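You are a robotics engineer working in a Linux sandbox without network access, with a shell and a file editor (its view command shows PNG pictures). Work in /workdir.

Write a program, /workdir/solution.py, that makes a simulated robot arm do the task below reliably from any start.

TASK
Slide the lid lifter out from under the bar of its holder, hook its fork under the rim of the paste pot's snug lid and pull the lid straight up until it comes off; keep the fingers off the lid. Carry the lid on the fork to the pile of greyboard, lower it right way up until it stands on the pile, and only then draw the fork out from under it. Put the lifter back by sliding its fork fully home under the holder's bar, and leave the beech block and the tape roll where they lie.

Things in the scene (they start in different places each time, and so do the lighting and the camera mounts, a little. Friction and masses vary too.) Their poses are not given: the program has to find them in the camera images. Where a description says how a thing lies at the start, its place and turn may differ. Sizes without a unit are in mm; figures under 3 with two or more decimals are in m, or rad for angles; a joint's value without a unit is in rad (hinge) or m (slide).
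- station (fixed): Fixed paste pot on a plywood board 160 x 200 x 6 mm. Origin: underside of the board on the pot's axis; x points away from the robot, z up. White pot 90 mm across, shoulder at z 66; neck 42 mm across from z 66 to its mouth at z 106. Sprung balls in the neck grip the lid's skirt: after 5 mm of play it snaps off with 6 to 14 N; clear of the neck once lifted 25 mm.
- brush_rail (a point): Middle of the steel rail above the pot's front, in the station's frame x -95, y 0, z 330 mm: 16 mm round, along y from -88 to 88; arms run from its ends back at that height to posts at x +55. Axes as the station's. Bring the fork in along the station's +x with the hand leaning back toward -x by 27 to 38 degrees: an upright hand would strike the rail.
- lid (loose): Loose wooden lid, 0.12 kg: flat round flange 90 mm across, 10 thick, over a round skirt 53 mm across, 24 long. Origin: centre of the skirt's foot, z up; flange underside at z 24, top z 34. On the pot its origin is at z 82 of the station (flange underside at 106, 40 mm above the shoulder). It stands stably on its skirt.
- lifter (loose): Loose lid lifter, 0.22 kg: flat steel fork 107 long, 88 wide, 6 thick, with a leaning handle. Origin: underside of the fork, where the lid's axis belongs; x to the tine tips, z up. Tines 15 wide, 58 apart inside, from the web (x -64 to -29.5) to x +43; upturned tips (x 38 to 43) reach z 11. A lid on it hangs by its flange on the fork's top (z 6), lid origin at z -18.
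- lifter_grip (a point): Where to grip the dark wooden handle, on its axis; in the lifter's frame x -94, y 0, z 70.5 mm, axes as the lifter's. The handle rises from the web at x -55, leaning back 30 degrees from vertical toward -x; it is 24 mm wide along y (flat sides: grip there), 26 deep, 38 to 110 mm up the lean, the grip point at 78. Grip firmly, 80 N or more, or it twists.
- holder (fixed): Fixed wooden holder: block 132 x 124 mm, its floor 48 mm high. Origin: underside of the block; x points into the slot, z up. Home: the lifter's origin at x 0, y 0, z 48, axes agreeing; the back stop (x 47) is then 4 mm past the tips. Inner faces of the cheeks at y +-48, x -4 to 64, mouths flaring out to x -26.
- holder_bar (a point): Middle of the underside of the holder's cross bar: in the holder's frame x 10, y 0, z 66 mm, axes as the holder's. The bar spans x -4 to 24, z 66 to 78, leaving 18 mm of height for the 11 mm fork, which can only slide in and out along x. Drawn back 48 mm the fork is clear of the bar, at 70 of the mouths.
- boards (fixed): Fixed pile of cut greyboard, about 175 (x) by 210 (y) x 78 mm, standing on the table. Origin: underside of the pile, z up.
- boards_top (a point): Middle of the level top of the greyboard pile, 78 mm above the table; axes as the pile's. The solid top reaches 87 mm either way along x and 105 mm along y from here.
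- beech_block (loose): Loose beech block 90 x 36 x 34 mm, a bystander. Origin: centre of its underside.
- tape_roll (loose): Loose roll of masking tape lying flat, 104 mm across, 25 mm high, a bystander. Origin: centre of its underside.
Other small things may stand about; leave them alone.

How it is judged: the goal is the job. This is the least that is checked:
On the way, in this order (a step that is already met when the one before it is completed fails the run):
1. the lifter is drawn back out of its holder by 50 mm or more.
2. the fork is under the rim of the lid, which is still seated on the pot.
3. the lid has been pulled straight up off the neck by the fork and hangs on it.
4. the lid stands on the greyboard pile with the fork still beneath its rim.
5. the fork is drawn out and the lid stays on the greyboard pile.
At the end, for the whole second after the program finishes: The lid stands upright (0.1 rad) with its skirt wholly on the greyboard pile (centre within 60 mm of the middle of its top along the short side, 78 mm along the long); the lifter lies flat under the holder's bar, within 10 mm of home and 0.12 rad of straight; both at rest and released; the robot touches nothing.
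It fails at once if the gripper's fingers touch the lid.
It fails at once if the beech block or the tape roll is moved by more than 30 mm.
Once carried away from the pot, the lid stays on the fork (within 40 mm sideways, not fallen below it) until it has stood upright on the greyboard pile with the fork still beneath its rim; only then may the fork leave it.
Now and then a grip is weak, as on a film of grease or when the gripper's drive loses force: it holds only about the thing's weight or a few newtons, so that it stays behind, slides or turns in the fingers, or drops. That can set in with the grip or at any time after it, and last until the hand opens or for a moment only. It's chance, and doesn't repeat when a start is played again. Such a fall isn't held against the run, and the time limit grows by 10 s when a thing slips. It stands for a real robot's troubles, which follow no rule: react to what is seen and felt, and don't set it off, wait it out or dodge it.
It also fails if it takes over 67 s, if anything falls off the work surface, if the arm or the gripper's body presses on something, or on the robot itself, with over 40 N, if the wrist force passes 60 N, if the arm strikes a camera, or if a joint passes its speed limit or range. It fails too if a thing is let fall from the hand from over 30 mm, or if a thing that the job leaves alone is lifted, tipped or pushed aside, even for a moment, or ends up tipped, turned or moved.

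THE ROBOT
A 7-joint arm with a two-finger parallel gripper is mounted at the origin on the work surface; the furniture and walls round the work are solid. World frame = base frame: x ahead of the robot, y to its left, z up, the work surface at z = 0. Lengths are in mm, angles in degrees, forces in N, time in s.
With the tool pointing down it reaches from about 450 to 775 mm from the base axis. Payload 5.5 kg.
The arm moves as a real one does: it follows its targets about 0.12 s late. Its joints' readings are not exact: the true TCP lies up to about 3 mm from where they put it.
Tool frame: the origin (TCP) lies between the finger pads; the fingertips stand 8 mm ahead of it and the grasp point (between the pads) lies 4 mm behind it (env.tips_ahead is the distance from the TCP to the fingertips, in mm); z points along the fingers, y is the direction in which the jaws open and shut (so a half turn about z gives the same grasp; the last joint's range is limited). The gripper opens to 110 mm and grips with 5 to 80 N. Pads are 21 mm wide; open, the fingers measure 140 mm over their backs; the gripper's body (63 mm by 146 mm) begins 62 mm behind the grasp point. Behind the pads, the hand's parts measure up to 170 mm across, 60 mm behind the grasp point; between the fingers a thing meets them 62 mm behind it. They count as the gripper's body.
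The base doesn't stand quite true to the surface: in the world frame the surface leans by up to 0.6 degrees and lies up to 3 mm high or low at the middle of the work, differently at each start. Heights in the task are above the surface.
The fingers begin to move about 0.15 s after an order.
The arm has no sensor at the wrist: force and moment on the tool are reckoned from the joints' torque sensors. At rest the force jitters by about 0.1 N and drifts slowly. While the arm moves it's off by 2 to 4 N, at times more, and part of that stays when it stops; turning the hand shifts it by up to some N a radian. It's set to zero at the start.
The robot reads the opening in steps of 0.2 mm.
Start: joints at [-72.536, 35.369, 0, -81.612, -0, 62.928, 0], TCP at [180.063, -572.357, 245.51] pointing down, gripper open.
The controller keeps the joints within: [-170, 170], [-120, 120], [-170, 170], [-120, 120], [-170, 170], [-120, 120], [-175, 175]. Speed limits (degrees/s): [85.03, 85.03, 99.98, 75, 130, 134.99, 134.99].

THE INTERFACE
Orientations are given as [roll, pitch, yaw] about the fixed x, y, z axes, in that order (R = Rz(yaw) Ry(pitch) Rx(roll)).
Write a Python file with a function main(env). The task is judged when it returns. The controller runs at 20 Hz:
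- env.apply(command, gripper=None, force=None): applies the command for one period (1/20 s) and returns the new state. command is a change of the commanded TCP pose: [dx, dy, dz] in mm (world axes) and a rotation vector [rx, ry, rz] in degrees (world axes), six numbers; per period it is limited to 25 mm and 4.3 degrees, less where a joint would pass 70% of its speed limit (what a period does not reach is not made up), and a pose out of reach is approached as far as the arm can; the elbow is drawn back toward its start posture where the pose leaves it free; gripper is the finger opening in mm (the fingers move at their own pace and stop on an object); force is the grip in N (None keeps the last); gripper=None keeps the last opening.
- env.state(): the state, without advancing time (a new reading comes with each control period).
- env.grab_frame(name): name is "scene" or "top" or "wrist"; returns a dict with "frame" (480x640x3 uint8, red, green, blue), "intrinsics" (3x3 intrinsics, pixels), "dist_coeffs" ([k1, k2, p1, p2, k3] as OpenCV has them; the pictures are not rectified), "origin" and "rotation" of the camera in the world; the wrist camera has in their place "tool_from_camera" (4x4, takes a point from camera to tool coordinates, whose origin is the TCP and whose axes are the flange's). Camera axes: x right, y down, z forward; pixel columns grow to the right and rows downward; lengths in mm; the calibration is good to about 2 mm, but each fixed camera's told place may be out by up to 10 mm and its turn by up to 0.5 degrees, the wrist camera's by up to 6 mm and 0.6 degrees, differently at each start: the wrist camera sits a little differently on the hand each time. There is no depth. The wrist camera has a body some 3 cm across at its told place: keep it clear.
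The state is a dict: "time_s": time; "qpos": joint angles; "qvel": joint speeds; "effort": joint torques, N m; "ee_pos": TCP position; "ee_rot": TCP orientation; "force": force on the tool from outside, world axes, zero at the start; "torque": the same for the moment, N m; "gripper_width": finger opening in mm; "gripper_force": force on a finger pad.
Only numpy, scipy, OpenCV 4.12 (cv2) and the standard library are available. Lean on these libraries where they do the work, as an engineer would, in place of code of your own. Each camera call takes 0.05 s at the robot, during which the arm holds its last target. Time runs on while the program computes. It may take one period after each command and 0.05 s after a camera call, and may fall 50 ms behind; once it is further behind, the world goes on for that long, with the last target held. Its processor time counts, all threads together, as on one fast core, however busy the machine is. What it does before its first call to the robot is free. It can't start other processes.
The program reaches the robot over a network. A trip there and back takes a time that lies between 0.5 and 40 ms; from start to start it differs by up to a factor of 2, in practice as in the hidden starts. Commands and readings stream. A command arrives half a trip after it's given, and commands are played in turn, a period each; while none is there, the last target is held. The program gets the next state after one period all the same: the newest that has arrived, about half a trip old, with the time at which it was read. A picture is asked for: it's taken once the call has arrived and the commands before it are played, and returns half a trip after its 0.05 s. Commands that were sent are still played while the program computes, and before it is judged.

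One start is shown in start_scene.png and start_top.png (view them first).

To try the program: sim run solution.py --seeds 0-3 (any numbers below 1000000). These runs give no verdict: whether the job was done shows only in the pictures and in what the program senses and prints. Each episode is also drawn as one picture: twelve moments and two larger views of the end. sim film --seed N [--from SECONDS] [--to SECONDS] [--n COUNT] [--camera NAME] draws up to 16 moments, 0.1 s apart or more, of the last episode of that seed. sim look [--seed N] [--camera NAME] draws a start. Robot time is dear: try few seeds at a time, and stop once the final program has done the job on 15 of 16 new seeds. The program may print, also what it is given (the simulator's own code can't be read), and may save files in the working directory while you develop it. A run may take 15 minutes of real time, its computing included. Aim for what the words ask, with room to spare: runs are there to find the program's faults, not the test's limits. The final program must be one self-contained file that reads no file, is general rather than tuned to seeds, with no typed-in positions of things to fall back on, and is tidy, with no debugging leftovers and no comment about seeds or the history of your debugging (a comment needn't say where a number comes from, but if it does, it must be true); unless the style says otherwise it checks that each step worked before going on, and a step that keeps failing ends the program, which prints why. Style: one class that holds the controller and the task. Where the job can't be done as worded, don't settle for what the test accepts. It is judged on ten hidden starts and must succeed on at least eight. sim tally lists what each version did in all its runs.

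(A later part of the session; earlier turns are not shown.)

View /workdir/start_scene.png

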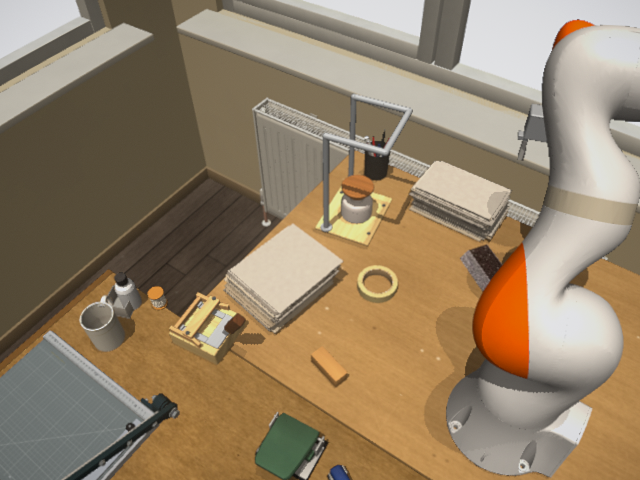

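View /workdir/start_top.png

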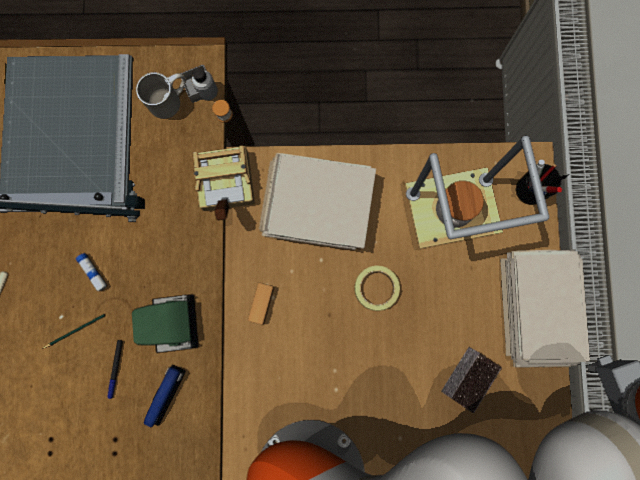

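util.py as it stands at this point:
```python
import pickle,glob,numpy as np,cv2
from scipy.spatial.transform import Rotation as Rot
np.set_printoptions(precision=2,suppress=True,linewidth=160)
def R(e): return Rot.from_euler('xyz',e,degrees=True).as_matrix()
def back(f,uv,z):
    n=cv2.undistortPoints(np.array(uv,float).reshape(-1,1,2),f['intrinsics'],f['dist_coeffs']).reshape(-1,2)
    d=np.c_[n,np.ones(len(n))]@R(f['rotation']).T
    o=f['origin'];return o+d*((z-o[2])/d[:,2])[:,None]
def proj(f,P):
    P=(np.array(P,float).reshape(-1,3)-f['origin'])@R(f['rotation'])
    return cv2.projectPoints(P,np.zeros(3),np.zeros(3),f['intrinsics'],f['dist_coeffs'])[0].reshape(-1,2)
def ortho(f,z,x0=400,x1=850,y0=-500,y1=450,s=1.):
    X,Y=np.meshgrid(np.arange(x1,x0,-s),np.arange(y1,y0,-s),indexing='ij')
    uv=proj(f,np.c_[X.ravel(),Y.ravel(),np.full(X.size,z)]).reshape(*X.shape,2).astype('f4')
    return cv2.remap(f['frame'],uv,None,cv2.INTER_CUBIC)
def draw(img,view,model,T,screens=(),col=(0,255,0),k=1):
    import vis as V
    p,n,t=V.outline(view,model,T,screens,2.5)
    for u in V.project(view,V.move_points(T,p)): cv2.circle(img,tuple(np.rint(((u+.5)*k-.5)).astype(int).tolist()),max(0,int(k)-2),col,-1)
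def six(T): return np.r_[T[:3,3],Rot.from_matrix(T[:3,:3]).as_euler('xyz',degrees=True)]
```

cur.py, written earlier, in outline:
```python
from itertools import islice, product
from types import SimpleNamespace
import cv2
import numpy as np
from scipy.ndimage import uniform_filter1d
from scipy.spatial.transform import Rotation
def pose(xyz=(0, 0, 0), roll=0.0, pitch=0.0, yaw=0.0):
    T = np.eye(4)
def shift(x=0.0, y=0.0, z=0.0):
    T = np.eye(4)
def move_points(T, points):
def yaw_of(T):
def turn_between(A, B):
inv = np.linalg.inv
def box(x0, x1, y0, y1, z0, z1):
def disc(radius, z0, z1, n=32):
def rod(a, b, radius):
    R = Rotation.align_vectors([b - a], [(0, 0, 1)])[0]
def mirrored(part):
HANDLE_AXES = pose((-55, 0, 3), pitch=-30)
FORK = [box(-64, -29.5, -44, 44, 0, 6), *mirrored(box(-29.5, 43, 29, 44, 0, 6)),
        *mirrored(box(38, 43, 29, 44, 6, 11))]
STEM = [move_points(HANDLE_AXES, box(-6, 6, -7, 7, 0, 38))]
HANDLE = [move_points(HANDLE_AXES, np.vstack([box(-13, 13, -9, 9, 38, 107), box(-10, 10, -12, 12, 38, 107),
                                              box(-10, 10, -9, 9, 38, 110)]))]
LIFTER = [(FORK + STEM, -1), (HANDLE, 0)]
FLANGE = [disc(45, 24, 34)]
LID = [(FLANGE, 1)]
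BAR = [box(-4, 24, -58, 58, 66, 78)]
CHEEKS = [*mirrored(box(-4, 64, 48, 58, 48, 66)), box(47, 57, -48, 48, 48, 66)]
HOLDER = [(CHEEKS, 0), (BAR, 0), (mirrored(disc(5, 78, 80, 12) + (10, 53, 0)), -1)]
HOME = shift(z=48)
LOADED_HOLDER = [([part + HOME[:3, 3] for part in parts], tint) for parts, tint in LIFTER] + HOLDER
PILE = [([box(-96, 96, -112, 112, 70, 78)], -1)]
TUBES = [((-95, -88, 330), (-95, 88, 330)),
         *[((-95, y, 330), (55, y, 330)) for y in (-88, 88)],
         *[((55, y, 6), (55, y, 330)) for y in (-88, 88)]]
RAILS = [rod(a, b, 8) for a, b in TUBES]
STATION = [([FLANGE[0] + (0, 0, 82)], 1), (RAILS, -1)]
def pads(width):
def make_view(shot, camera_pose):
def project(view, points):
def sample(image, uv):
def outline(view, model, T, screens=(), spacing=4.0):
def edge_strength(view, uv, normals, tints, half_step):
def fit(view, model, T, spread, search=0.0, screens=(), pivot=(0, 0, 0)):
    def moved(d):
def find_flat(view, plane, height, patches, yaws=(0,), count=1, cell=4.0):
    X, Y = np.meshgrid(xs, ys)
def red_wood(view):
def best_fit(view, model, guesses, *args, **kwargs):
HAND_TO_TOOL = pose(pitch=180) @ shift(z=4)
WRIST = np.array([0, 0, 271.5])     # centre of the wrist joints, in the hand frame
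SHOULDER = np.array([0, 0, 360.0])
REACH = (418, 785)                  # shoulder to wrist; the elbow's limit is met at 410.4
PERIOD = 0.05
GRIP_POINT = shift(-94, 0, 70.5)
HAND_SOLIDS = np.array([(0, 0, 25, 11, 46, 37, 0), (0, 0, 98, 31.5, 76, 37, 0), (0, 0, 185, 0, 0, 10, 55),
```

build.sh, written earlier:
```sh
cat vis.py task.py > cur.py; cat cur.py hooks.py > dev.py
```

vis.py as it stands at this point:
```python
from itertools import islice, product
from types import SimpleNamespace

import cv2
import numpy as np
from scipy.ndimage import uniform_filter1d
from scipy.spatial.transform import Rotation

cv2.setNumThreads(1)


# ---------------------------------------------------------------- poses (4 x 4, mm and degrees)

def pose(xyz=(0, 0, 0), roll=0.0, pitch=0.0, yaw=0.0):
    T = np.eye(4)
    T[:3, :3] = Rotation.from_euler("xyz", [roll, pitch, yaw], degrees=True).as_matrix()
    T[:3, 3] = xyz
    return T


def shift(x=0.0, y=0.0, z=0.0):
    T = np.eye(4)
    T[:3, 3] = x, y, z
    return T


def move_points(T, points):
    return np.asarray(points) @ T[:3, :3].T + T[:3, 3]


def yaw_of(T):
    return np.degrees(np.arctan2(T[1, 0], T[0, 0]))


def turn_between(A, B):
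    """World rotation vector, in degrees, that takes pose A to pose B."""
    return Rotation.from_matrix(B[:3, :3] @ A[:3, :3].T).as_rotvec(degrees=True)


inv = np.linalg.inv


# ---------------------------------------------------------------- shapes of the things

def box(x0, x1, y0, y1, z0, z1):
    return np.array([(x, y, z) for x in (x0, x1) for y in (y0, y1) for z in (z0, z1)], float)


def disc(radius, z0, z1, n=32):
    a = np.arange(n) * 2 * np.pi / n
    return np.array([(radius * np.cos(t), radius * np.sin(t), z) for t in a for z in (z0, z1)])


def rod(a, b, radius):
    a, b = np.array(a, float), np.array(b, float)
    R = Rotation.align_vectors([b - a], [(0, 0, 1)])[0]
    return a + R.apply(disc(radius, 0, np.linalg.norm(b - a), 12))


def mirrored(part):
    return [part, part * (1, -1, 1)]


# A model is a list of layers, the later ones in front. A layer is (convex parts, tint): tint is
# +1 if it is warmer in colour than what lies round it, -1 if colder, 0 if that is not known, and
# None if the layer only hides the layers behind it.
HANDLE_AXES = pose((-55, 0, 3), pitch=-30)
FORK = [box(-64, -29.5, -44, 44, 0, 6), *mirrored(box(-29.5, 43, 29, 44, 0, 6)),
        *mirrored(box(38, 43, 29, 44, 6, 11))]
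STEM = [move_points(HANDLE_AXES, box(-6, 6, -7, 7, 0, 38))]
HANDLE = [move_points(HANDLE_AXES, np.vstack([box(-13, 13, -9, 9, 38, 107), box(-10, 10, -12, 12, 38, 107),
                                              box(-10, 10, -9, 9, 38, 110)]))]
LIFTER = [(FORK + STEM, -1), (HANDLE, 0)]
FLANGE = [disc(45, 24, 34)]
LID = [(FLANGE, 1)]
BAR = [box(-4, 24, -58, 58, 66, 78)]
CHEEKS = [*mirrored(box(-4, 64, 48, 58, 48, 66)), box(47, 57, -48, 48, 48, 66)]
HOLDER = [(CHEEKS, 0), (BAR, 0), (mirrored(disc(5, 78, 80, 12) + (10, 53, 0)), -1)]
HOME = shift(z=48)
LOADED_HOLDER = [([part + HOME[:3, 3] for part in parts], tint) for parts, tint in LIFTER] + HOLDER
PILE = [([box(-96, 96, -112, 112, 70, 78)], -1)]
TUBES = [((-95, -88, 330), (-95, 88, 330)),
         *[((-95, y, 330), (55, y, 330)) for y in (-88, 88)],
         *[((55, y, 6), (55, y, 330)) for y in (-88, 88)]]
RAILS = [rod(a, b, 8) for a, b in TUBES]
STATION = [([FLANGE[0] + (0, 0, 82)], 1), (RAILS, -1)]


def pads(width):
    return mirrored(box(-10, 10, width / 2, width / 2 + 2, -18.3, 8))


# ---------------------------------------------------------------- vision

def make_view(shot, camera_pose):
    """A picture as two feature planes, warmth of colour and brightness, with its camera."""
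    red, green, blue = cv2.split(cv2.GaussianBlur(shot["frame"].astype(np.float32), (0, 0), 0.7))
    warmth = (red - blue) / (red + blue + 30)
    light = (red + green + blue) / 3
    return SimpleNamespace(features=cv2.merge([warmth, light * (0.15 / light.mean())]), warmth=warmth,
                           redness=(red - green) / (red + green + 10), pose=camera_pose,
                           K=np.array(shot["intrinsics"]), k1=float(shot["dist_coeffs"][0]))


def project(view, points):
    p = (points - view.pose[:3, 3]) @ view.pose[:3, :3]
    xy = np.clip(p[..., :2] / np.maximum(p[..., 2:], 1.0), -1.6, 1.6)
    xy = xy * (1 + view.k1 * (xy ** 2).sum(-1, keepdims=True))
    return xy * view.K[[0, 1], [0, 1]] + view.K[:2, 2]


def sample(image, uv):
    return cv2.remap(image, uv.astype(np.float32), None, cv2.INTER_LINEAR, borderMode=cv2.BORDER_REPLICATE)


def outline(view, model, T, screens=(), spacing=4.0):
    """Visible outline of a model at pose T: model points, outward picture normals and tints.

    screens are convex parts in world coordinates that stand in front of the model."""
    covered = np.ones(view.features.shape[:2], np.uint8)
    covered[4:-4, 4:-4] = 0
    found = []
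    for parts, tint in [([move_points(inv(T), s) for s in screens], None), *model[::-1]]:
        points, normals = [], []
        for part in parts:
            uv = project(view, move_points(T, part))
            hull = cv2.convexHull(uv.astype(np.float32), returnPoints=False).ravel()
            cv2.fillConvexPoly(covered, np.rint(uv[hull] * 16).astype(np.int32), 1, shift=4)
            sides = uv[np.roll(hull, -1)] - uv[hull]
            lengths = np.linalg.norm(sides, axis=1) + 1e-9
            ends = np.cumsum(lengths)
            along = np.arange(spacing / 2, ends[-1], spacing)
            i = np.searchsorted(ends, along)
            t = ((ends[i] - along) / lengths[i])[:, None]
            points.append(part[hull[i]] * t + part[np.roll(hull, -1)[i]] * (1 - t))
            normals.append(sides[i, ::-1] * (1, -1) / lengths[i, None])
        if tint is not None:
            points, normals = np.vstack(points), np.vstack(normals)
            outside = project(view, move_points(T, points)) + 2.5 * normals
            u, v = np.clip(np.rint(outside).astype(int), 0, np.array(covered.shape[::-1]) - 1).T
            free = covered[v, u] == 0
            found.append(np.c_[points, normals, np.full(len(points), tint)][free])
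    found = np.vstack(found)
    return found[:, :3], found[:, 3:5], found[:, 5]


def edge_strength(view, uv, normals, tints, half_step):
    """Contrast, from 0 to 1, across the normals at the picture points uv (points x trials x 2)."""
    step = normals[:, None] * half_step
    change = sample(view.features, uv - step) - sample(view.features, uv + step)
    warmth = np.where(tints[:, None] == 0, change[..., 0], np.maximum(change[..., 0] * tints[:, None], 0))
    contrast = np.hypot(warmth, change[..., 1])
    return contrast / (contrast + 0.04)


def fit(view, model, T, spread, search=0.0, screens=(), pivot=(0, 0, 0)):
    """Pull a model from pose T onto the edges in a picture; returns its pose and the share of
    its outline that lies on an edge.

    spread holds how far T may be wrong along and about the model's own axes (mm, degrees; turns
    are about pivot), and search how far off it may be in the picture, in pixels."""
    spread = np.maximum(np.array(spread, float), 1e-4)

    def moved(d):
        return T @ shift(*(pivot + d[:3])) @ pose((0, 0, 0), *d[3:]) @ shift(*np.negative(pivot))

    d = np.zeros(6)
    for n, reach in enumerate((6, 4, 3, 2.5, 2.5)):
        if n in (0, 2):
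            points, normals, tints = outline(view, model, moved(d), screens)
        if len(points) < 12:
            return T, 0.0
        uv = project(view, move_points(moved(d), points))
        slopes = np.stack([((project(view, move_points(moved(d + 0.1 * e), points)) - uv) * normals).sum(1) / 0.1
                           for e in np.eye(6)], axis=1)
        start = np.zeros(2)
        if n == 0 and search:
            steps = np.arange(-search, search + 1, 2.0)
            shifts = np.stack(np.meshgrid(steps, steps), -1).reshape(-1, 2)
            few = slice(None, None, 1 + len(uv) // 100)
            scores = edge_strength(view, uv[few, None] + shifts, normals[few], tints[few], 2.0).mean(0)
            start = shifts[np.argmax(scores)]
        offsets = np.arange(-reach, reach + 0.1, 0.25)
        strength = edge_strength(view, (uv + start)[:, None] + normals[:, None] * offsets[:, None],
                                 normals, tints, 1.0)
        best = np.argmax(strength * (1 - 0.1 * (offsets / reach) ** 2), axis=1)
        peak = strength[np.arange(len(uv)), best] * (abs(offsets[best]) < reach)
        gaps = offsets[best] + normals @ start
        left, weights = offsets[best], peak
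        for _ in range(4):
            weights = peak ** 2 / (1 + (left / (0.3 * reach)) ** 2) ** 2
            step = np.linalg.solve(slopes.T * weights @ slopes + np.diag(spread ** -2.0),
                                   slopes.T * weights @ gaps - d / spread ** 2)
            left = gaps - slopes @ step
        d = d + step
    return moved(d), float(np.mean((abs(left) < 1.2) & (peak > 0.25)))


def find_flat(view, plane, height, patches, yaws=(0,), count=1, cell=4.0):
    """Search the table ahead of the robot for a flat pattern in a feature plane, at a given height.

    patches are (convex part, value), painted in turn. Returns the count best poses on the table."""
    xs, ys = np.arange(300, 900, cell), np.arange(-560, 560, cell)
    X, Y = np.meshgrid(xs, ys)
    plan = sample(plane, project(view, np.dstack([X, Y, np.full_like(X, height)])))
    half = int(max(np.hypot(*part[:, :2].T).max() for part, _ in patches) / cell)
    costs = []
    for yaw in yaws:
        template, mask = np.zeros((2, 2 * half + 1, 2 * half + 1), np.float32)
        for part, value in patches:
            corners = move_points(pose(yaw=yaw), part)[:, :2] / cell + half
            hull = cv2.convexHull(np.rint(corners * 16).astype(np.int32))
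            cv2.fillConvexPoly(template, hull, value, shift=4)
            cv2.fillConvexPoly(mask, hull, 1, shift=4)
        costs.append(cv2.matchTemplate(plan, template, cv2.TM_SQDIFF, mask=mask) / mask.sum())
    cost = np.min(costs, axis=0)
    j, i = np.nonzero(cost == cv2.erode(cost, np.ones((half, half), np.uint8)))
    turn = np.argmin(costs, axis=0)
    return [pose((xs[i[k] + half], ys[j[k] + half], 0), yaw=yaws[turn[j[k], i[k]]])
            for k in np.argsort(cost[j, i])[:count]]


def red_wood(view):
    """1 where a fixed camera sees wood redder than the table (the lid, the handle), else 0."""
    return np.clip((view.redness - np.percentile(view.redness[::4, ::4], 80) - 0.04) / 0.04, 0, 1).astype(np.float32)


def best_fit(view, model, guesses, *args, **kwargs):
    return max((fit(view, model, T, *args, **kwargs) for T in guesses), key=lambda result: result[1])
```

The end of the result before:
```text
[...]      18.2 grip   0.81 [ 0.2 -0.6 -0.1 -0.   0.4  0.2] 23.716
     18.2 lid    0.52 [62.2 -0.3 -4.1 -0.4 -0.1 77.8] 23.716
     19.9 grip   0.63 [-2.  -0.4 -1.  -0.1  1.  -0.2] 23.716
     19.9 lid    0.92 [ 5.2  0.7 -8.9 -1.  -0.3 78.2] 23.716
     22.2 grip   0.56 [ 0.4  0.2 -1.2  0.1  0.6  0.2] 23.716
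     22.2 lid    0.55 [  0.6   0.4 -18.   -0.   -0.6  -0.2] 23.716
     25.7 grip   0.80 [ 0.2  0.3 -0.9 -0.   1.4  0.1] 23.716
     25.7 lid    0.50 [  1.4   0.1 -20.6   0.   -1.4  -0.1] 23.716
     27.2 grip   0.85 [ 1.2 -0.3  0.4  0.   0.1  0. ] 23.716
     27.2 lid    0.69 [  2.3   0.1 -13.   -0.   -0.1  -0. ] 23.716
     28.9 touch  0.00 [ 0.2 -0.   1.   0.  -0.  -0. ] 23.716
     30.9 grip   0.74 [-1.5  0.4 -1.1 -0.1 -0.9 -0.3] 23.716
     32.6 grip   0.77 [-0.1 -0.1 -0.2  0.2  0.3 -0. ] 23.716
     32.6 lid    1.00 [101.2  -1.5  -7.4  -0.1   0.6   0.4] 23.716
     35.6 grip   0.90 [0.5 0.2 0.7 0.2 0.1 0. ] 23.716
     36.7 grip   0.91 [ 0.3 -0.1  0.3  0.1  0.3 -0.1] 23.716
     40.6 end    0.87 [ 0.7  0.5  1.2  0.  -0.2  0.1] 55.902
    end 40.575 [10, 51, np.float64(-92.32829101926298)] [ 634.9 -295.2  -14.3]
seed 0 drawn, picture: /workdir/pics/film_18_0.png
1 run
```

```bash
cd /workdir; cat > show.py <<'E'
from util import *
import sys,cur as V
f=sorted(glob.glob('data/r_*'))[int(sys.argv[1])];log,shots,notes=pickle.load(open(f,'rb'))
idx=sorted({n[1] for n in notes}|{i for i,s in enumerate(shots) if s[0]=='wrist' and i>0})
if len(sys.argv)>2: idx=[i for i in idx if float(sys.argv[2])<=shots[i][2]['time_s']<=float(sys.argv[3])]
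k=1.3 if len(idx)>8 else 1.9
ims=[]
for i in idx[:15]:
    fr=shots[i][1];im=cv2.resize(fr['frame'],None,fx=k,fy=k,interpolation=cv2.INTER_CUBIC)
    for name,j,cp,model,T in notes:
        if j==i: draw(im,V.make_view(fr,cp),model,T,col=(0,255,0) if name!='lid' else (0,0,255),k=k)
    a,b=(195,485) if len(idx)>8 else (210,460)
    im=im[int(30*k):int(400*k),int(a*k):int(b*k)].copy();cv2.putText(im,f"{shots[i][2]['time_s']:.1f}",(3,20),0,.7,(255,255,0),2);ims.append(im)
n=5 if len(idx)>8 else 4
while len(ims)%n: ims.append(ims[0]*0)
cv2.imwrite('m.png',np.vstack([np.hstack(ims[i:i+n]) for i in range(0,len(ims),n)])[...,::-1])
E
cat > lg.py <<'E'
from util import *
import sys
f=sorted(glob.glob('data/r_*'))[int(sys.argv[1])];log,shots,notes=pickle.load(open(f,'rb'))
for s in log[::int(sys.argv[4]) if len(sys.argv)>4 else 1]:
    if float(sys.argv[2])<=s['time_s']<=float(sys.argv[3]):print(round(s['time_s'],2),s['ee_pos'],s['force'],s['torque'],s['gripper_width'],round(s['gripper_force'],1),s['qpos'].round())
E
python3 show.py -1 15 33; python3 lg.py -1 11.2 14.3 2;python3 lg.py -1 20 22.2
```

View /workdir/m.png

View /workdir/pics/film_18_0.png

```text
11.27 [538.51 262.23 154.83] [-4.97  0.12 -4.09] [ 0.38  1.11 -0.23] 23.716 79.9 [ 36.  41.  -9. -88.  -4.  48.  73.]
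11.37 [538.51 262.24 154.05] [-5.47 -0.01 -4.11] [ 0.36  1.16 -0.22] 23.716 79.9 [ 36.  41.  -9. -88.  -4.  48.  73.]
11.47 [538.51 262.24 152.95] [-5.13  0.1  -4.6 ] [ 0.4   1.1  -0.23] 23.716 79.9 [ 36.  41.  -8. -88.  -4.  48.  73.]
11.57 [538.51 262.23 151.76] [-4.52  0.54 -4.36] [ 0.47  1.04 -0.22] 23.716 79.9 [ 36.  41.  -8. -88.  -4.  48.  73.]
11.67 [538.5  262.24 150.55] [-4.75  0.17 -3.81] [ 0.4   1.06 -0.22] 23.716 79.9 [ 35.  41.  -8. -88.  -4.  48.  73.]
11.77 [538.5  262.23 149.36] [-4.22 -0.11 -3.72] [ 0.35  0.98 -0.2 ] 23.716 79.9 [ 35.  41.  -8. -88.  -4.  48.  73.]
11.87 [538.58 262.28 148.25] [-4.94  0.21  0.27] [ 0.11  0.46 -0.2 ] 23.716 79.9 [ 35.  41.  -8. -88.  -4.  48.  73.]
11.97 [538.78 262.35 147.28] [-5.79  0.17  8.77] [-0.34 -0.19 -0.26] 23.716 80.0 [ 35.  42.  -8. -88.  -4.  47.  73.]
12.07 [538.96 262.32 147.6 ] [-2.23 -1.44  1.89] [-0.35 -0.31 -0.22] 23.716 79.9 [ 35.  42.  -8. -88.  -4.  47.  73.]
12.17 [538.94 262.33 147.87] [-2.6  -0.69  0.6 ] [-0.16 -0.11 -0.15] 23.716 79.9 [ 35.  41.  -8. -88.  -5.  47.  73.]
12.27 [538.92 262.33 147.9 ] [-2.63 -0.84  0.38] [-0.12 -0.1  -0.16] 23.716 79.9 [ 35.  41.  -8. -88.  -5.  48.  73.]
12.37 [538.81 262.32 147.85] [-3.65 -0.03 -1.75] [ 0.23  0.76 -0.16] 28.556 0.0 [ 35.  41.  -8. -88.  -5.  48.  73.]
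12.47 [538.68 262.32 147.75] [-3.72  0.   -1.97] [ 0.24  0.76 -0.17] 51.546 0.0 [ 35.  41.  -7. -88.  -5.  48.  73.]
12.57 [538.67 262.33 147.75] [-3.61 -0.05 -2.07] [ 0.23  0.75 -0.16] 55.418 0.0 [ 35.  41.  -7. -88.  -5.  48.  74.]
12.67 [538.67 262.33 147.75] [-3.81 -0.19 -1.91] [ 0.25  0.75 -0.17] 55.902 0.0 [ 35.  41.  -7. -88.  -5.  48.  74.]
12.77 [538.72 262.3  147.76] [-3.09  0.14 -1.78] [ 0.32  0.7  -0.17] 55.902 0.0 [ 35.  41.  -7. -89.  -5.  47.  74.]
12.87 [538.94 261.89 147.68] [-2.65 -1.53 -1.01] [ 0.13  0.76 -0.16] 55.902 0.0 [ 36.  41.  -8. -89.  -6.  47.  75.]
12.97 [539.07 261.45 147.28] [-3.21 -1.82 -0.72] [ 0.13  0.86 -0.2 ] 55.902 0.0 [ 39.  41. -11. -90.  -9.  45.  79.]
13.07 [538.93 261.35 146.81] [-2.99  0.17 -1.24] [ 0.45  0.88 -0.2 ] 55.902 0.0 [ 45.  42. -15. -92. -14.  43.  85.]
13.17 [538.89 261.26 146.5 ] [-5.1  -0.24 -2.4 ] [ 0.57  1.31 -0.39] 55.902 0.0 [ 51.  43. -19. -93. -18.  42.  91.]
13.27 [538.96 261.14 146.37] [-4.25 -2.15 -4.11] [ 0.55  1.31 -0.42] 55.902 0.0 [ 56.  45. -24. -94. -22.  41.  97.]
13.37 [539.04 261.03 146.29] [-3.95 -1.16 -3.1 ] [ 0.75  1.34 -0.41] 55.902 0.0 [ 62.  47. -28. -95. -26.  40. 104.]
13.47 [539.11 260.97 146.32] [-4.29 -1.14 -4.84] [ 0.98  1.54 -0.51] 55.902 0.0 [ 67.  50. -32. -95. -30.  41. 110.]
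13.57 [539.07 261.33 146.58] [-3.63 -1.58 -5.88] [ 1.03  1.49 -0.42] 55.902 0.0 [ 71.  53. -35. -95. -32.  41. 114.]
13.67 [539.13 261.67 147.06] [-2.35 -2.3  -6.14] [ 1.08  1.46 -0.41] 55.902 0.0 [ 72.  54. -37. -95. -33.  41. 116.]
13.77 [539.34 261.55 147.38] [-1.35 -2.67 -6.07] [ 1.15  1.4  -0.33] 55.902 0.0 [ 72.  55. -37. -95. -34.  41. 117.]
13.87 [539.48 261.39 147.54] [-1.68 -2.47 -5.32] [ 1.11  1.41 -0.34] 55.902 0.0 [ 72.  55. -37. -95. -34.  41. 117.]
13.97 [539.48 261.42 147.58] [-1.94 -2.37 -5.36] [ 1.12  1.43 -0.37] 55.902 0.0 [ 72.  55. -37. -95. -34.  42. 117.]
14.07 [539.49 261.41 147.6 ] [-1.87 -2.22 -5.44] [ 1.15  1.43 -0.35] 36.058 0.0 [ 72.  55. -36. -95. -34.  42. 117.]
14.17 [539.53 261.38 147.65] [-1.71 -2.17 -4.2 ] [ 1.08  1.16 -0.36] 23.716 79.8 [ 72.  55. -36. -95. -35.  42. 117.]
20.05 [ 641.01 -206.18  155.2 ] [ 1.44 -2.62 -7.03] [ 1.88 -0.51  0.34] 23.716 80.0 [ 18.  61. -30. -75. -31.  57. 113.]
20.1 [ 641.02 -206.2   155.17] [ 1.43 -2.54 -6.76] [ 1.87 -0.51  0.32] 23.716 80.0 [ 18.  61. -30. -75. -31.  57. 113.]
20.15 [ 641.04 -206.32  155.05] [ 1.78 -2.51 -6.59] [ 1.89 -0.52  0.33] 23.716 80.0 [ 18.  61. -30. -75. -31.  57. 113.]
20.2 [ 641.09 -206.59  154.72] [ 1.77 -2.51 -6.65] [ 1.91 -0.52  0.32] 23.716 80.0 [ 18.  61. -30. -75. -31.  57. 113.]
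20.25 [ 641.11 -207.07  154.11] [ 1.57 -2.76 -7.3 ] [ 1.93 -0.54  0.35] 23.716 80.0 [ 18.  61. -30. -75. -31.  57. 113.]
20.3 [ 641.13 -207.74  153.3 ] [ 1.46 -3.13 -6.95] [ 1.86 -0.51  0.34] 23.716 80.0 [ 18.  61. -30. -75. -31.  57. 113.]
20.35 [ 641.11 -208.5   152.53] [ 1.46 -4.08 -7.64] [ 1.8  -0.51  0.4 ] 23.716 80.0 [ 18.  61. -30. -75. -32.  57. 113.]
20.4 [ 641.09 -209.11  152.16] [ 1.62 -4.28 -7.69] [ 1.77 -0.53  0.44] 23.716 80.0 [ 18.  61. -30. -75. -32.  57. 113.]
20.45 [ 641.06 -209.53  152.42] [ 2.27 -4.07 -8.5 ] [ 1.91 -0.64  0.51] 23.716 80.0 [ 18.  61. -30. -75. -32.  57. 113.]
20.5 [ 641.07 -209.79  153.24] [ 2.82 -3.52 -8.61] [ 2.05 -0.69  0.53] 23.716 80.0 [ 18.  61. -30. -75. -32.  57. 113.]
20.55 [ 641.11 -209.86  154.45] [ 3.02 -3.47 -8.63] [ 2.06 -0.75  0.6 ] 23.716 80.0 [ 18.  61. -30. -75. -32.  57. 113.]
20.6 [ 641.15 -209.85  155.84] [ 2.69 -2.64 -8.04] [ 2.12 -0.66  0.49] 23.716 80.0 [ 18.  61. -30. -75. -32.  57. 113.]
20.65 [ 641.18 -209.86  157.31] [ 3.   -2.91 -8.9 ] [ 2.19 -0.77  0.56] 23.716 80.0 [ 18.  61. -30. -75. -32.  57. 113.]
20.7 [ 641.18 -209.87  158.8 ] [ 2.49 -2.42 -8.77] [ 2.21 -0.69  0.47] 23.716 80.0 [ 18.  60. -30. -75. -32.  57. 113.]
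20.75 [ 641.19 -209.88  160.31] [ 2.01 -2.49 -7.41] [ 2.06 -0.57  0.4 ] 23.716 80.0 [ 18.  60. -30. -75. -32.  57. 113.]
20.8 [ 641.19 -209.88  161.79] [ 1.48 -2.52 -8.  ] [ 2.13 -0.54  0.33] 23.716 80.0 [ 18.  60. -30. -75. -32.  57. 113.]
20.85 [ 641.18 -209.89  163.29] [ 1.54 -3.18 -7.49] [ 1.99 -0.54  0.4 ] 23.716 80.0 [ 18.  60. -30. -75. -32.  57. 113.]
20.9 [ 641.18 -209.89  164.8 ] [ 0.88 -3.   -8.71] [ 2.15 -0.5   0.28] 23.716 80.0 [ 18.  60. -30. -75. -32.  57. 113.]
20.95 [ 641.18 -209.89  166.3 ] [ 1.28 -2.42 -8.91] [ 2.23 -0.58  0.32] 23.716 80.0 [ 18.  60. -30. -75. -32.  57. 113.]
21.0 [ 641.19 -209.89  167.8 ] [ 1.23 -2.65 -7.94] [ 2.09 -0.53  0.32] 23.716 80.0 [ 18.  60. -30. -75. -32.  57. 113.]
21.05 [ 641.18 -209.89  169.3 ] [ 0.95 -3.09 -8.37] [ 2.09 -0.51  0.31] 23.716 80.0 [ 18.  59. -30. -75. -32.  58. 113.]
21.1 [ 641.18 -209.9   170.8 ] [ 1.34 -2.91 -8.04] [ 2.07 -0.55  0.35] 23.716 80.0 [ 18.  59. -30. -75. -33.  58. 113.]
21.15 [ 641.19 -209.89  172.3 ] [ 1.92 -3.37 -9.17] [ 2.2  -0.62  0.44] 23.716 80.0 [ 18.  59. -30. -75. -33.  58. 112.]
21.2 [ 641.18 -209.89  173.75] [ 1.13 -2.99 -8.44] [ 2.14 -0.5   0.33] 23.716 80.0 [ 18.  59. -30. -75. -33.  58. 112.]
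21.25 [ 641.18 -209.89  175.25] [ 1.61 -3.51 -8.26] [ 2.05 -0.55  0.39] 23.716 80.0 [ 18.  59. -29. -75. -33.  58. 112.]
21.3 [ 641.16 -209.87  176.68] [  0.67  -2.58 -12.34] [ 3.02 -0.5   0.2 ] 23.716 80.0 [ 18.  59. -29. -75. -33.  58. 112.]
21.35 [ 641.14 -209.84  178.09] [  1.13  -3.48 -11.27] [ 2.81 -0.51  0.28] 23.716 80.0 [ 18.  59. -29. -75. -33.  58. 112.]
21.4 [ 641.13 -209.84  179.57] [  2.01  -3.51 -13.  ] [ 3.17 -0.64  0.38] 23.716 80.0 [ 18.  58. -29. -75. -33.  58. 112.]
21.45 [ 641.11 -209.79  180.96] [  1.16  -2.32 -16.19] [ 3.96 -0.58  0.18] 23.716 80.0 [ 18.  58. -29. -75. -33.  58. 112.]
21.5 [ 641.08 -209.76  182.36] [  1.79  -3.32 -17.58] [ 4.11 -0.72  0.35] 23.716 80.0 [ 18.  58. -29. -75. -33.  58. 112.]
21.55 [ 641.08 -209.75  183.85] [  1.66  -2.51 -15.11] [ 3.63 -0.72  0.32] 23.716 80.0 [ 18.  58. -29. -75. -33.  59. 112.]
21.6 [ 641.11 -209.78  185.46] [  2.43  -3.48 -13.68] [ 3.24 -0.77  0.43] 23.716 80.0 [ 18.  58. -29. -75. -33.  59. 112.]
21.65 [ 641.12 -209.81  187.02] [  1.89  -3.09 -13.81] [ 3.23 -0.71  0.35] 23.716 80.0 [ 18.  58. -29. -75. -33.  59. 112.]
21.7 [ 641.12 -209.82  188.56] [  1.19  -3.48 -12.87] [ 2.96 -0.58  0.28] 23.716 80.0 [ 18.  57. -29. -75. -33.  59. 112.]
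21.75 [ 641.12 -209.89  190.15] [  2.19  -1.89 -11.4 ] [ 2.81 -0.72  0.39] 23.716 80.0 [ 18.  57. -29. -75. -33.  59. 112.]
21.8 [ 641.16 -209.9   191.73] [ 2.52 -2.28 -8.48] [ 2.16 -0.68  0.43] 23.716 80.0 [ 18.  57. -29. -75. -33.  59. 111.]
21.85 [ 641.17 -209.93  193.3 ] [ 2.48 -2.69 -8.48] [ 2.23 -0.67  0.45] 23.716 80.0 [ 17.  57. -29. -75. -33.  59. 111.]
21.9 [ 641.18 -209.91  194.74] [ 1.87 -3.3  -9.03] [ 2.24 -0.59  0.42] 23.716 80.0 [ 17.  57. -29. -75. -33.  59. 111.]
21.95 [ 641.17 -209.9   196.05] [ 1.34 -3.15 -9.15] [ 2.31 -0.56  0.36] 23.716 80.0 [ 17.  57. -29. -75. -33.  59. 111.]
22.0 [ 641.17 -209.91  197.11] [ 1.03 -3.14 -8.88] [ 2.3  -0.52  0.31] 23.716 80.0 [ 17.  57. -29. -75. -33.  59. 111.]
22.05 [ 641.18 -209.91  197.82] [ 0.93 -2.89 -8.54] [ 2.29 -0.5   0.28] 23.716 80.0 [ 17.  57. -29. -75. -33.  59. 111.]
22.1 [ 641.18 -209.91  198.19] [ 1.06 -3.09 -8.81] [ 2.29 -0.51  0.31] 23.716 80.0 [ 17.  57. -29. -75. -33.  59. 111.]
22.15 [ 641.17 -209.91  198.35] [ 1.07 -2.99 -9.34] [ 2.32 -0.54  0.32] 23.716 80.0 [ 17.  57. -29. -75. -33.  60. 111.]
22.2 [ 641.16 -209.9   198.41] [ 1.3  -3.09 -9.4 ] [ 2.34 -0.54  0.33] 23.716 80.0 [ 17.  57. -29. -75. -33.  60. 111.]
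```

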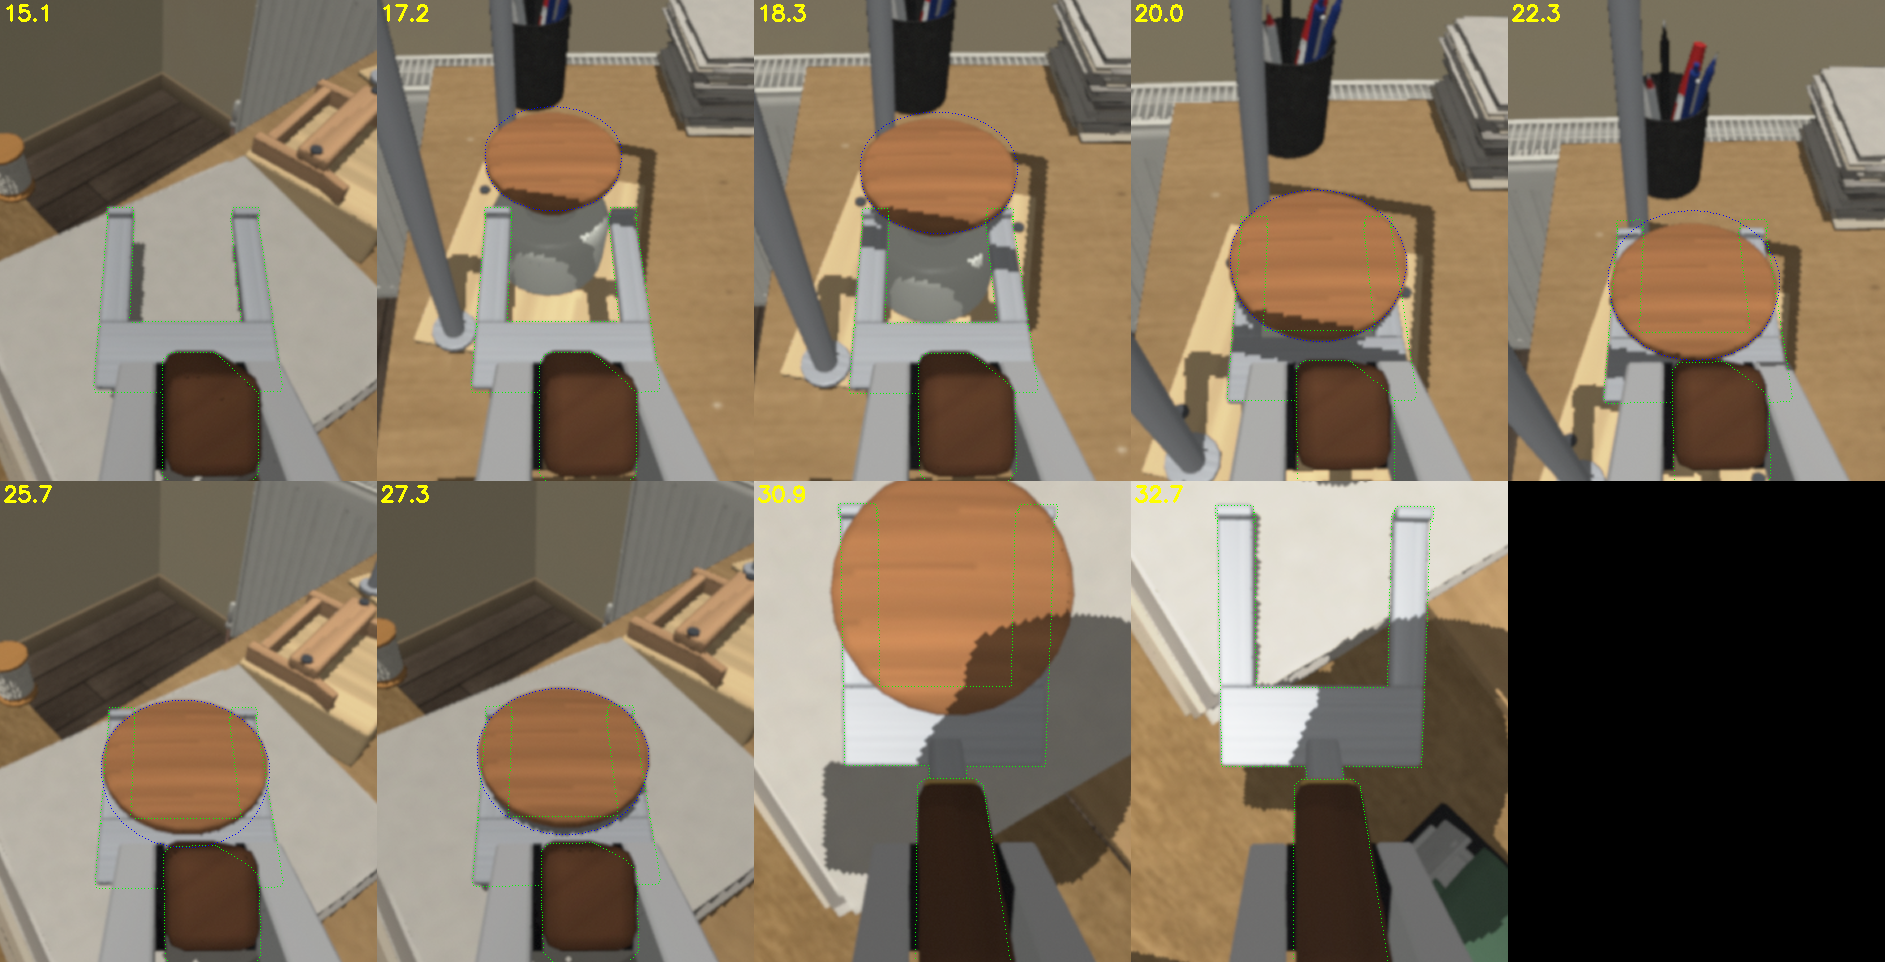

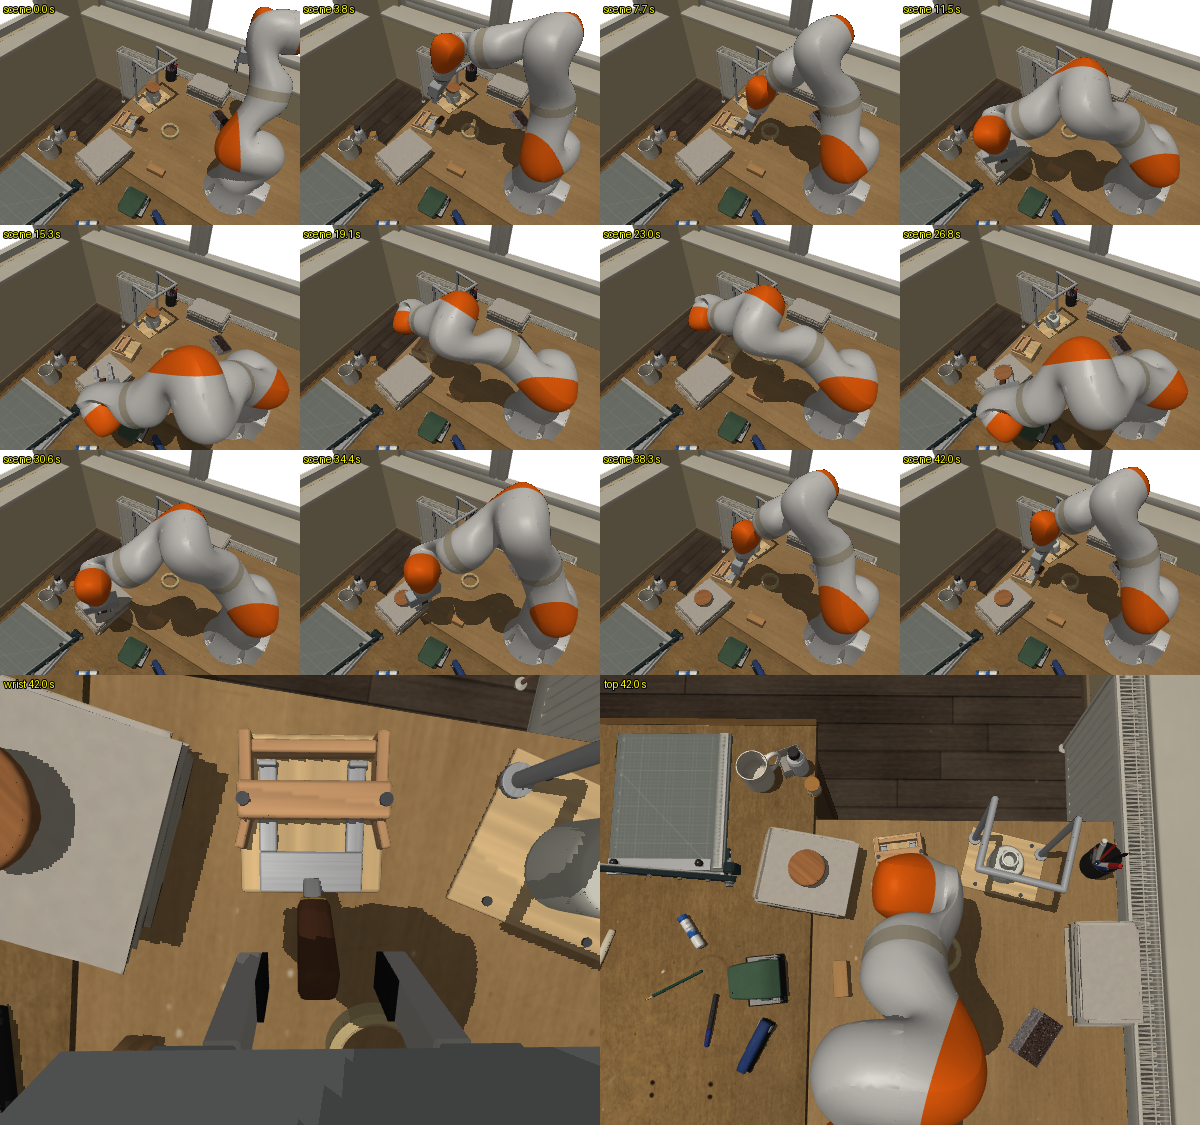

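```bash
cd /workdir; python3 - <<'E'
s=open('vis.py').read()
a=s.index("def make_view");b=s.index("def project")
s=s[:a]+'''def make_view(shot, camera_pose):
    """A picture as planes of warmth of colour, redness and brightness, with its camera."""
    red, green, blue = cv2.split(cv2.GaussianBlur(shot["frame"].astype(np.float32), (0, 0), 0.7))
    warmth = (red - blue) / (red + blue + 30)
    redness = (red - green) / (red + green + 10)
    light = red + green + blue
    return SimpleNamespace(features=cv2.merge([warmth, redness, light * (0.15 / light.mean())]),
                           warmth=warmth, redness=redness, pose=camera_pose,
                           K=np.array(shot["intrinsics"]), k1=float(shot["dist_coeffs"][0]))


'''+s[b:]
s=s.replace('''    warmth = np.where(tints[:, None] == 0, change[..., 0], np.maximum(change[..., 0] * tints[:, None], 0))
    contrast = np.hypot(warmth, change[..., 1])''','''    tints = tints[:, None, None]
    change[..., :2] = np.where(change[..., :2] * tints < 0, 0, change[..., :2])
    contrast = np.linalg.norm(change, axis=-1)''')
open('vis.py','w').write(s)
E
sh build.sh; cat > t6.py <<'E'
from util import *
from cur import *
log,shots,notes=pickle.load(open(sorted(glob.glob('data/r_*'))[0],'rb'))
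N=[(make_view(shots[j][1],cp),T,j) for name,j,cp,m,T in notes if name=='lid'][:6]
G={j:T for name,j,cp,m,T in notes if name=='grip'}
for zs in ((24,34),(26,32),(27,31),(28,30),(29,29.1),(24,27),(24,29),(25,30)):
  for r in (36,40,42,43):
    M=[([np.vstack([disc(45,*zs,48),disc(r,24,34,48)])],1)]
    res=[fit(v,M,T,(4,4,6,0,0,0),8) for v,T,j in N]
    print(zs,r,np.array([q for _,q in res]),np.array([(inv(G[j])@T)[:3,3] for (T,q),(_,_,j) in zip(res,N)])[[1,2,3,4]].round(1).tolist())
im=[cv2.resize(shots[j][1]['frame'][100:330,250:440],None,fx=3.3,fy=3.3,interpolation=cv2.INTER_CUBIC) for _,_,j in (N[1],N[3],N[5])]
cv2.imwrite('m.png',np.hstack(im)[...,::-1])
E
python3 t6.py
```

View /workdir/m.png

```text
(24, 34) 36 [0.75 0.71 0.93 0.57 0.7  0.89] [[66.5, -0.6, -10.4], [6.3, 0.7, -10.4], [1.5, 0.3, -19.9], [6.9, -0.3, -25.8]]
(24, 34) 40 [0.75 0.71 0.93 0.57 0.7  0.89] [[66.5, -0.6, -10.4], [6.3, 0.7, -10.4], [1.5, 0.3, -19.9], [6.9, -0.3, -25.8]]
(24, 34) 42 [0.75 0.71 0.93 0.57 0.7  0.89] [[66.5, -0.6, -10.4], [6.3, 0.7, -10.4], [1.5, 0.3, -19.9], [6.9, -0.3, -25.8]]
(24, 34) 43 [0.75 0.71 0.93 0.57 0.7  0.89] [[66.5, -0.6, -10.4], [6.3, 0.7, -10.4], [1.5, 0.3, -19.9], [6.9, -0.3, -25.8]]
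(26, 32) 36 [0.87 1.   1.   0.76 0.79 1.  ] [[63.2, -0.2, -7.8], [3.5, 0.8, -6.2], [4.1, -0.1, -28.8], [10.0, -0.4, -25.3]]
(26, 32) 40 [0.87 1.   1.   0.76 0.79 1.  ] [[63.2, -0.2, -7.8], [3.5, 0.8, -6.2], [4.1, -0.1, -28.8], [10.0, -0.4, -25.3]]
(26, 32) 42 [0.87 1.   1.   0.76 0.79 1.  ] [[63.2, -0.2, -7.8], [3.5, 0.8, -6.2], [4.1, -0.1, -28.8], [10.0, -0.4, -25.3]]
(26, 32) 43 [0.85 1.   1.   0.76 0.79 1.  ] [[63.4, -0.2, -8.0], [3.5, 0.8, -6.2], [4.1, -0.1, -28.8], [10.0, -0.4, -25.3]]
(27, 31) 36 [0.83 0.96 1.   0.88 0.93 1.  ] [[61.2, -0.1, -5.7], [2.3, 0.9, -4.4], [3.0, 0.1, -27.1], [9.0, -0.4, -23.7]]
(27, 31) 40 [0.83 0.96 1.   0.88 0.93 1.  ] [[61.2, -0.1, -5.7], [2.3, 0.9, -4.4], [3.0, 0.1, -27.1], [9.0, -0.4, -23.7]]
(27, 31) 42 [0.85 0.96 1.   0.88 0.93 1.  ] [[61.8, -0.2, -6.4], [2.3, 0.9, -4.4], [3.0, 0.1, -27.1], [9.0, -0.4, -23.7]]
(27, 31) 43 [0.86 0.96 1.   0.8  0.78 1.  ] [[62.7, -0.3, -7.7], [2.6, 0.9, -5.0], [2.9, 0.1, -26.8], [8.8, -0.3, -23.3]]
(28, 30) 36 [0.85 0.9  0.96 0.96 1.   0.98] [[58.5, 0.2, -3.0], [1.0, 1.0, -2.7], [2.0, 0.2, -25.3], [8.0, -0.3, -22.6]]
(28, 30) 40 [0.85 0.92 0.96 0.96 1.   0.98] [[58.4, 0.2, -2.9], [1.0, 1.0, -2.7], [2.0, 0.2, -25.3], [8.0, -0.3, -22.6]]
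(28, 30) 42 [0.83 0.96 1.   0.86 0.9  1.  ] [[60.1, -0.2, -5.3], [1.2, 1.0, -3.0], [2.0, 0.2, -25.3], [7.8, -0.2, -22.0]]
(28, 30) 43 [0.83 0.94 1.   0.79 0.77 0.99] [[62.1, -0.3, -7.3], [1.7, 1.0, -4.2], [2.2, 0.2, -25.8], [7.8, -0.2, -22.1]]
(29, 29.1) 36 [0.68 0.86 0.78 0.98 1.   0.88] [[55.8, 0.4, -0.3], [0.4, 1.0, -2.3], [1.0, 0.3, -23.7], [7.0, -0.2, -21.0]]
(29, 29.1) 40 [0.75 0.84 0.78 0.98 1.   0.88] [[56.3, 0.1, -1.0], [0.4, 1.0, -2.3], [1.0, 0.3, -23.7], [7.0, -0.2, -21.0]]
(29, 29.1) 42 [0.8  0.93 1.   0.85 0.83 0.95] [[59.3, -0.2, -4.8], [0.2, 1.1, -1.9], [1.1, 0.3, -24.1], [6.9, -0.2, -20.8]]
(29, 29.1) 43 [0.86 0.94 1.   0.76 0.77 0.97] [[61.6, -0.2, -6.9], [1.2, 1.0, -3.7], [1.7, 0.3, -25.6], [7.2, -0.2, -21.4]]
(24, 27) 36 [0.83 0.93 0.99 0.92 1.   1.  ] [[59.8, 0.0, -0.8], [1.6, 1.0, -0.1], [2.4, 0.2, -22.7], [8.4, -0.3, -19.7]]
(24, 27) 40 [0.69 0.88 1.   0.83 0.79 0.98] [[62.9, -0.4, -5.3], [2.1, 1.0, -1.2], [2.4, 0.2, -22.6], [8.2, -0.2, -19.0]]
(24, 27) 42 [0.62 0.66 0.95 0.65 0.74 0.92] [[63.4, -0.5, -5.9], [3.3, 0.8, -4.0], [2.1, 0.1, -21.5], [7.9, -0.2, -18.2]]
(24, 27) 43 [0.69 0.7  0.88 0.59 0.6  0.89] [[64.4, -0.5, -7.4], [4.3, 0.8, -6.2], [4.7, -0.0, -28.4], [4.8, -0.3, -21.5]]
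(24, 29) 36 [0.86 0.99 1.   0.85 0.89 1.  ] [[62.4, -0.3, -4.4], [2.9, 0.9, -2.9], [3.6, 0.1, -25.7], [9.4, -0.4, -21.9]]
(24, 29) 40 [0.77 0.99 1.   0.85 0.89 1.  ] [[62.9, -0.3, -5.1], [2.9, 0.9, -2.9], [3.6, 0.1, -25.7], [9.4, -0.4, -21.9]]
(24, 29) 42 [0.71 0.77 1.   0.75 0.74 0.99] [[63.3, -0.4, -5.8], [3.4, 0.8, -4.2], [3.3, -0.0, -24.9], [9.0, -0.3, -20.7]]
(24, 29) 43 [0.68 0.71 0.99 0.68 0.66 0.92] [[63.8, -0.5, -6.6], [4.0, 0.7, -5.7], [3.9, -0.1, -26.5], [5.5, -0.2, -22.2]]
(25, 30) 36 [0.85 0.99 1.   0.83 0.86 1.  ] [[62.4, -0.2, -5.4], [2.9, 0.9, -3.9], [3.5, 0.1, -26.4], [9.4, -0.4, -22.8]]
(25, 30) 40 [0.85 0.99 1.   0.83 0.86 1.  ] [[62.5, -0.2, -5.5], [2.9, 0.9, -3.9], [3.5, 0.1, -26.4], [9.4, -0.4, -22.8]]
(25, 30) 42 [0.72 0.9  1.   0.79 0.77 1.  ] [[63.1, -0.3, -6.4], [3.1, 0.9, -4.4], [3.5, 0.1, -26.4], [9.3, -0.3, -22.4]]
(25, 30) 43 [0.69 0.82 1.   0.7  0.69 0.98] [[63.5, -0.4, -7.2], [3.5, 0.8, -5.4], [3.2, -0.0, -25.5], [8.9, -0.3, -21.3]]
```

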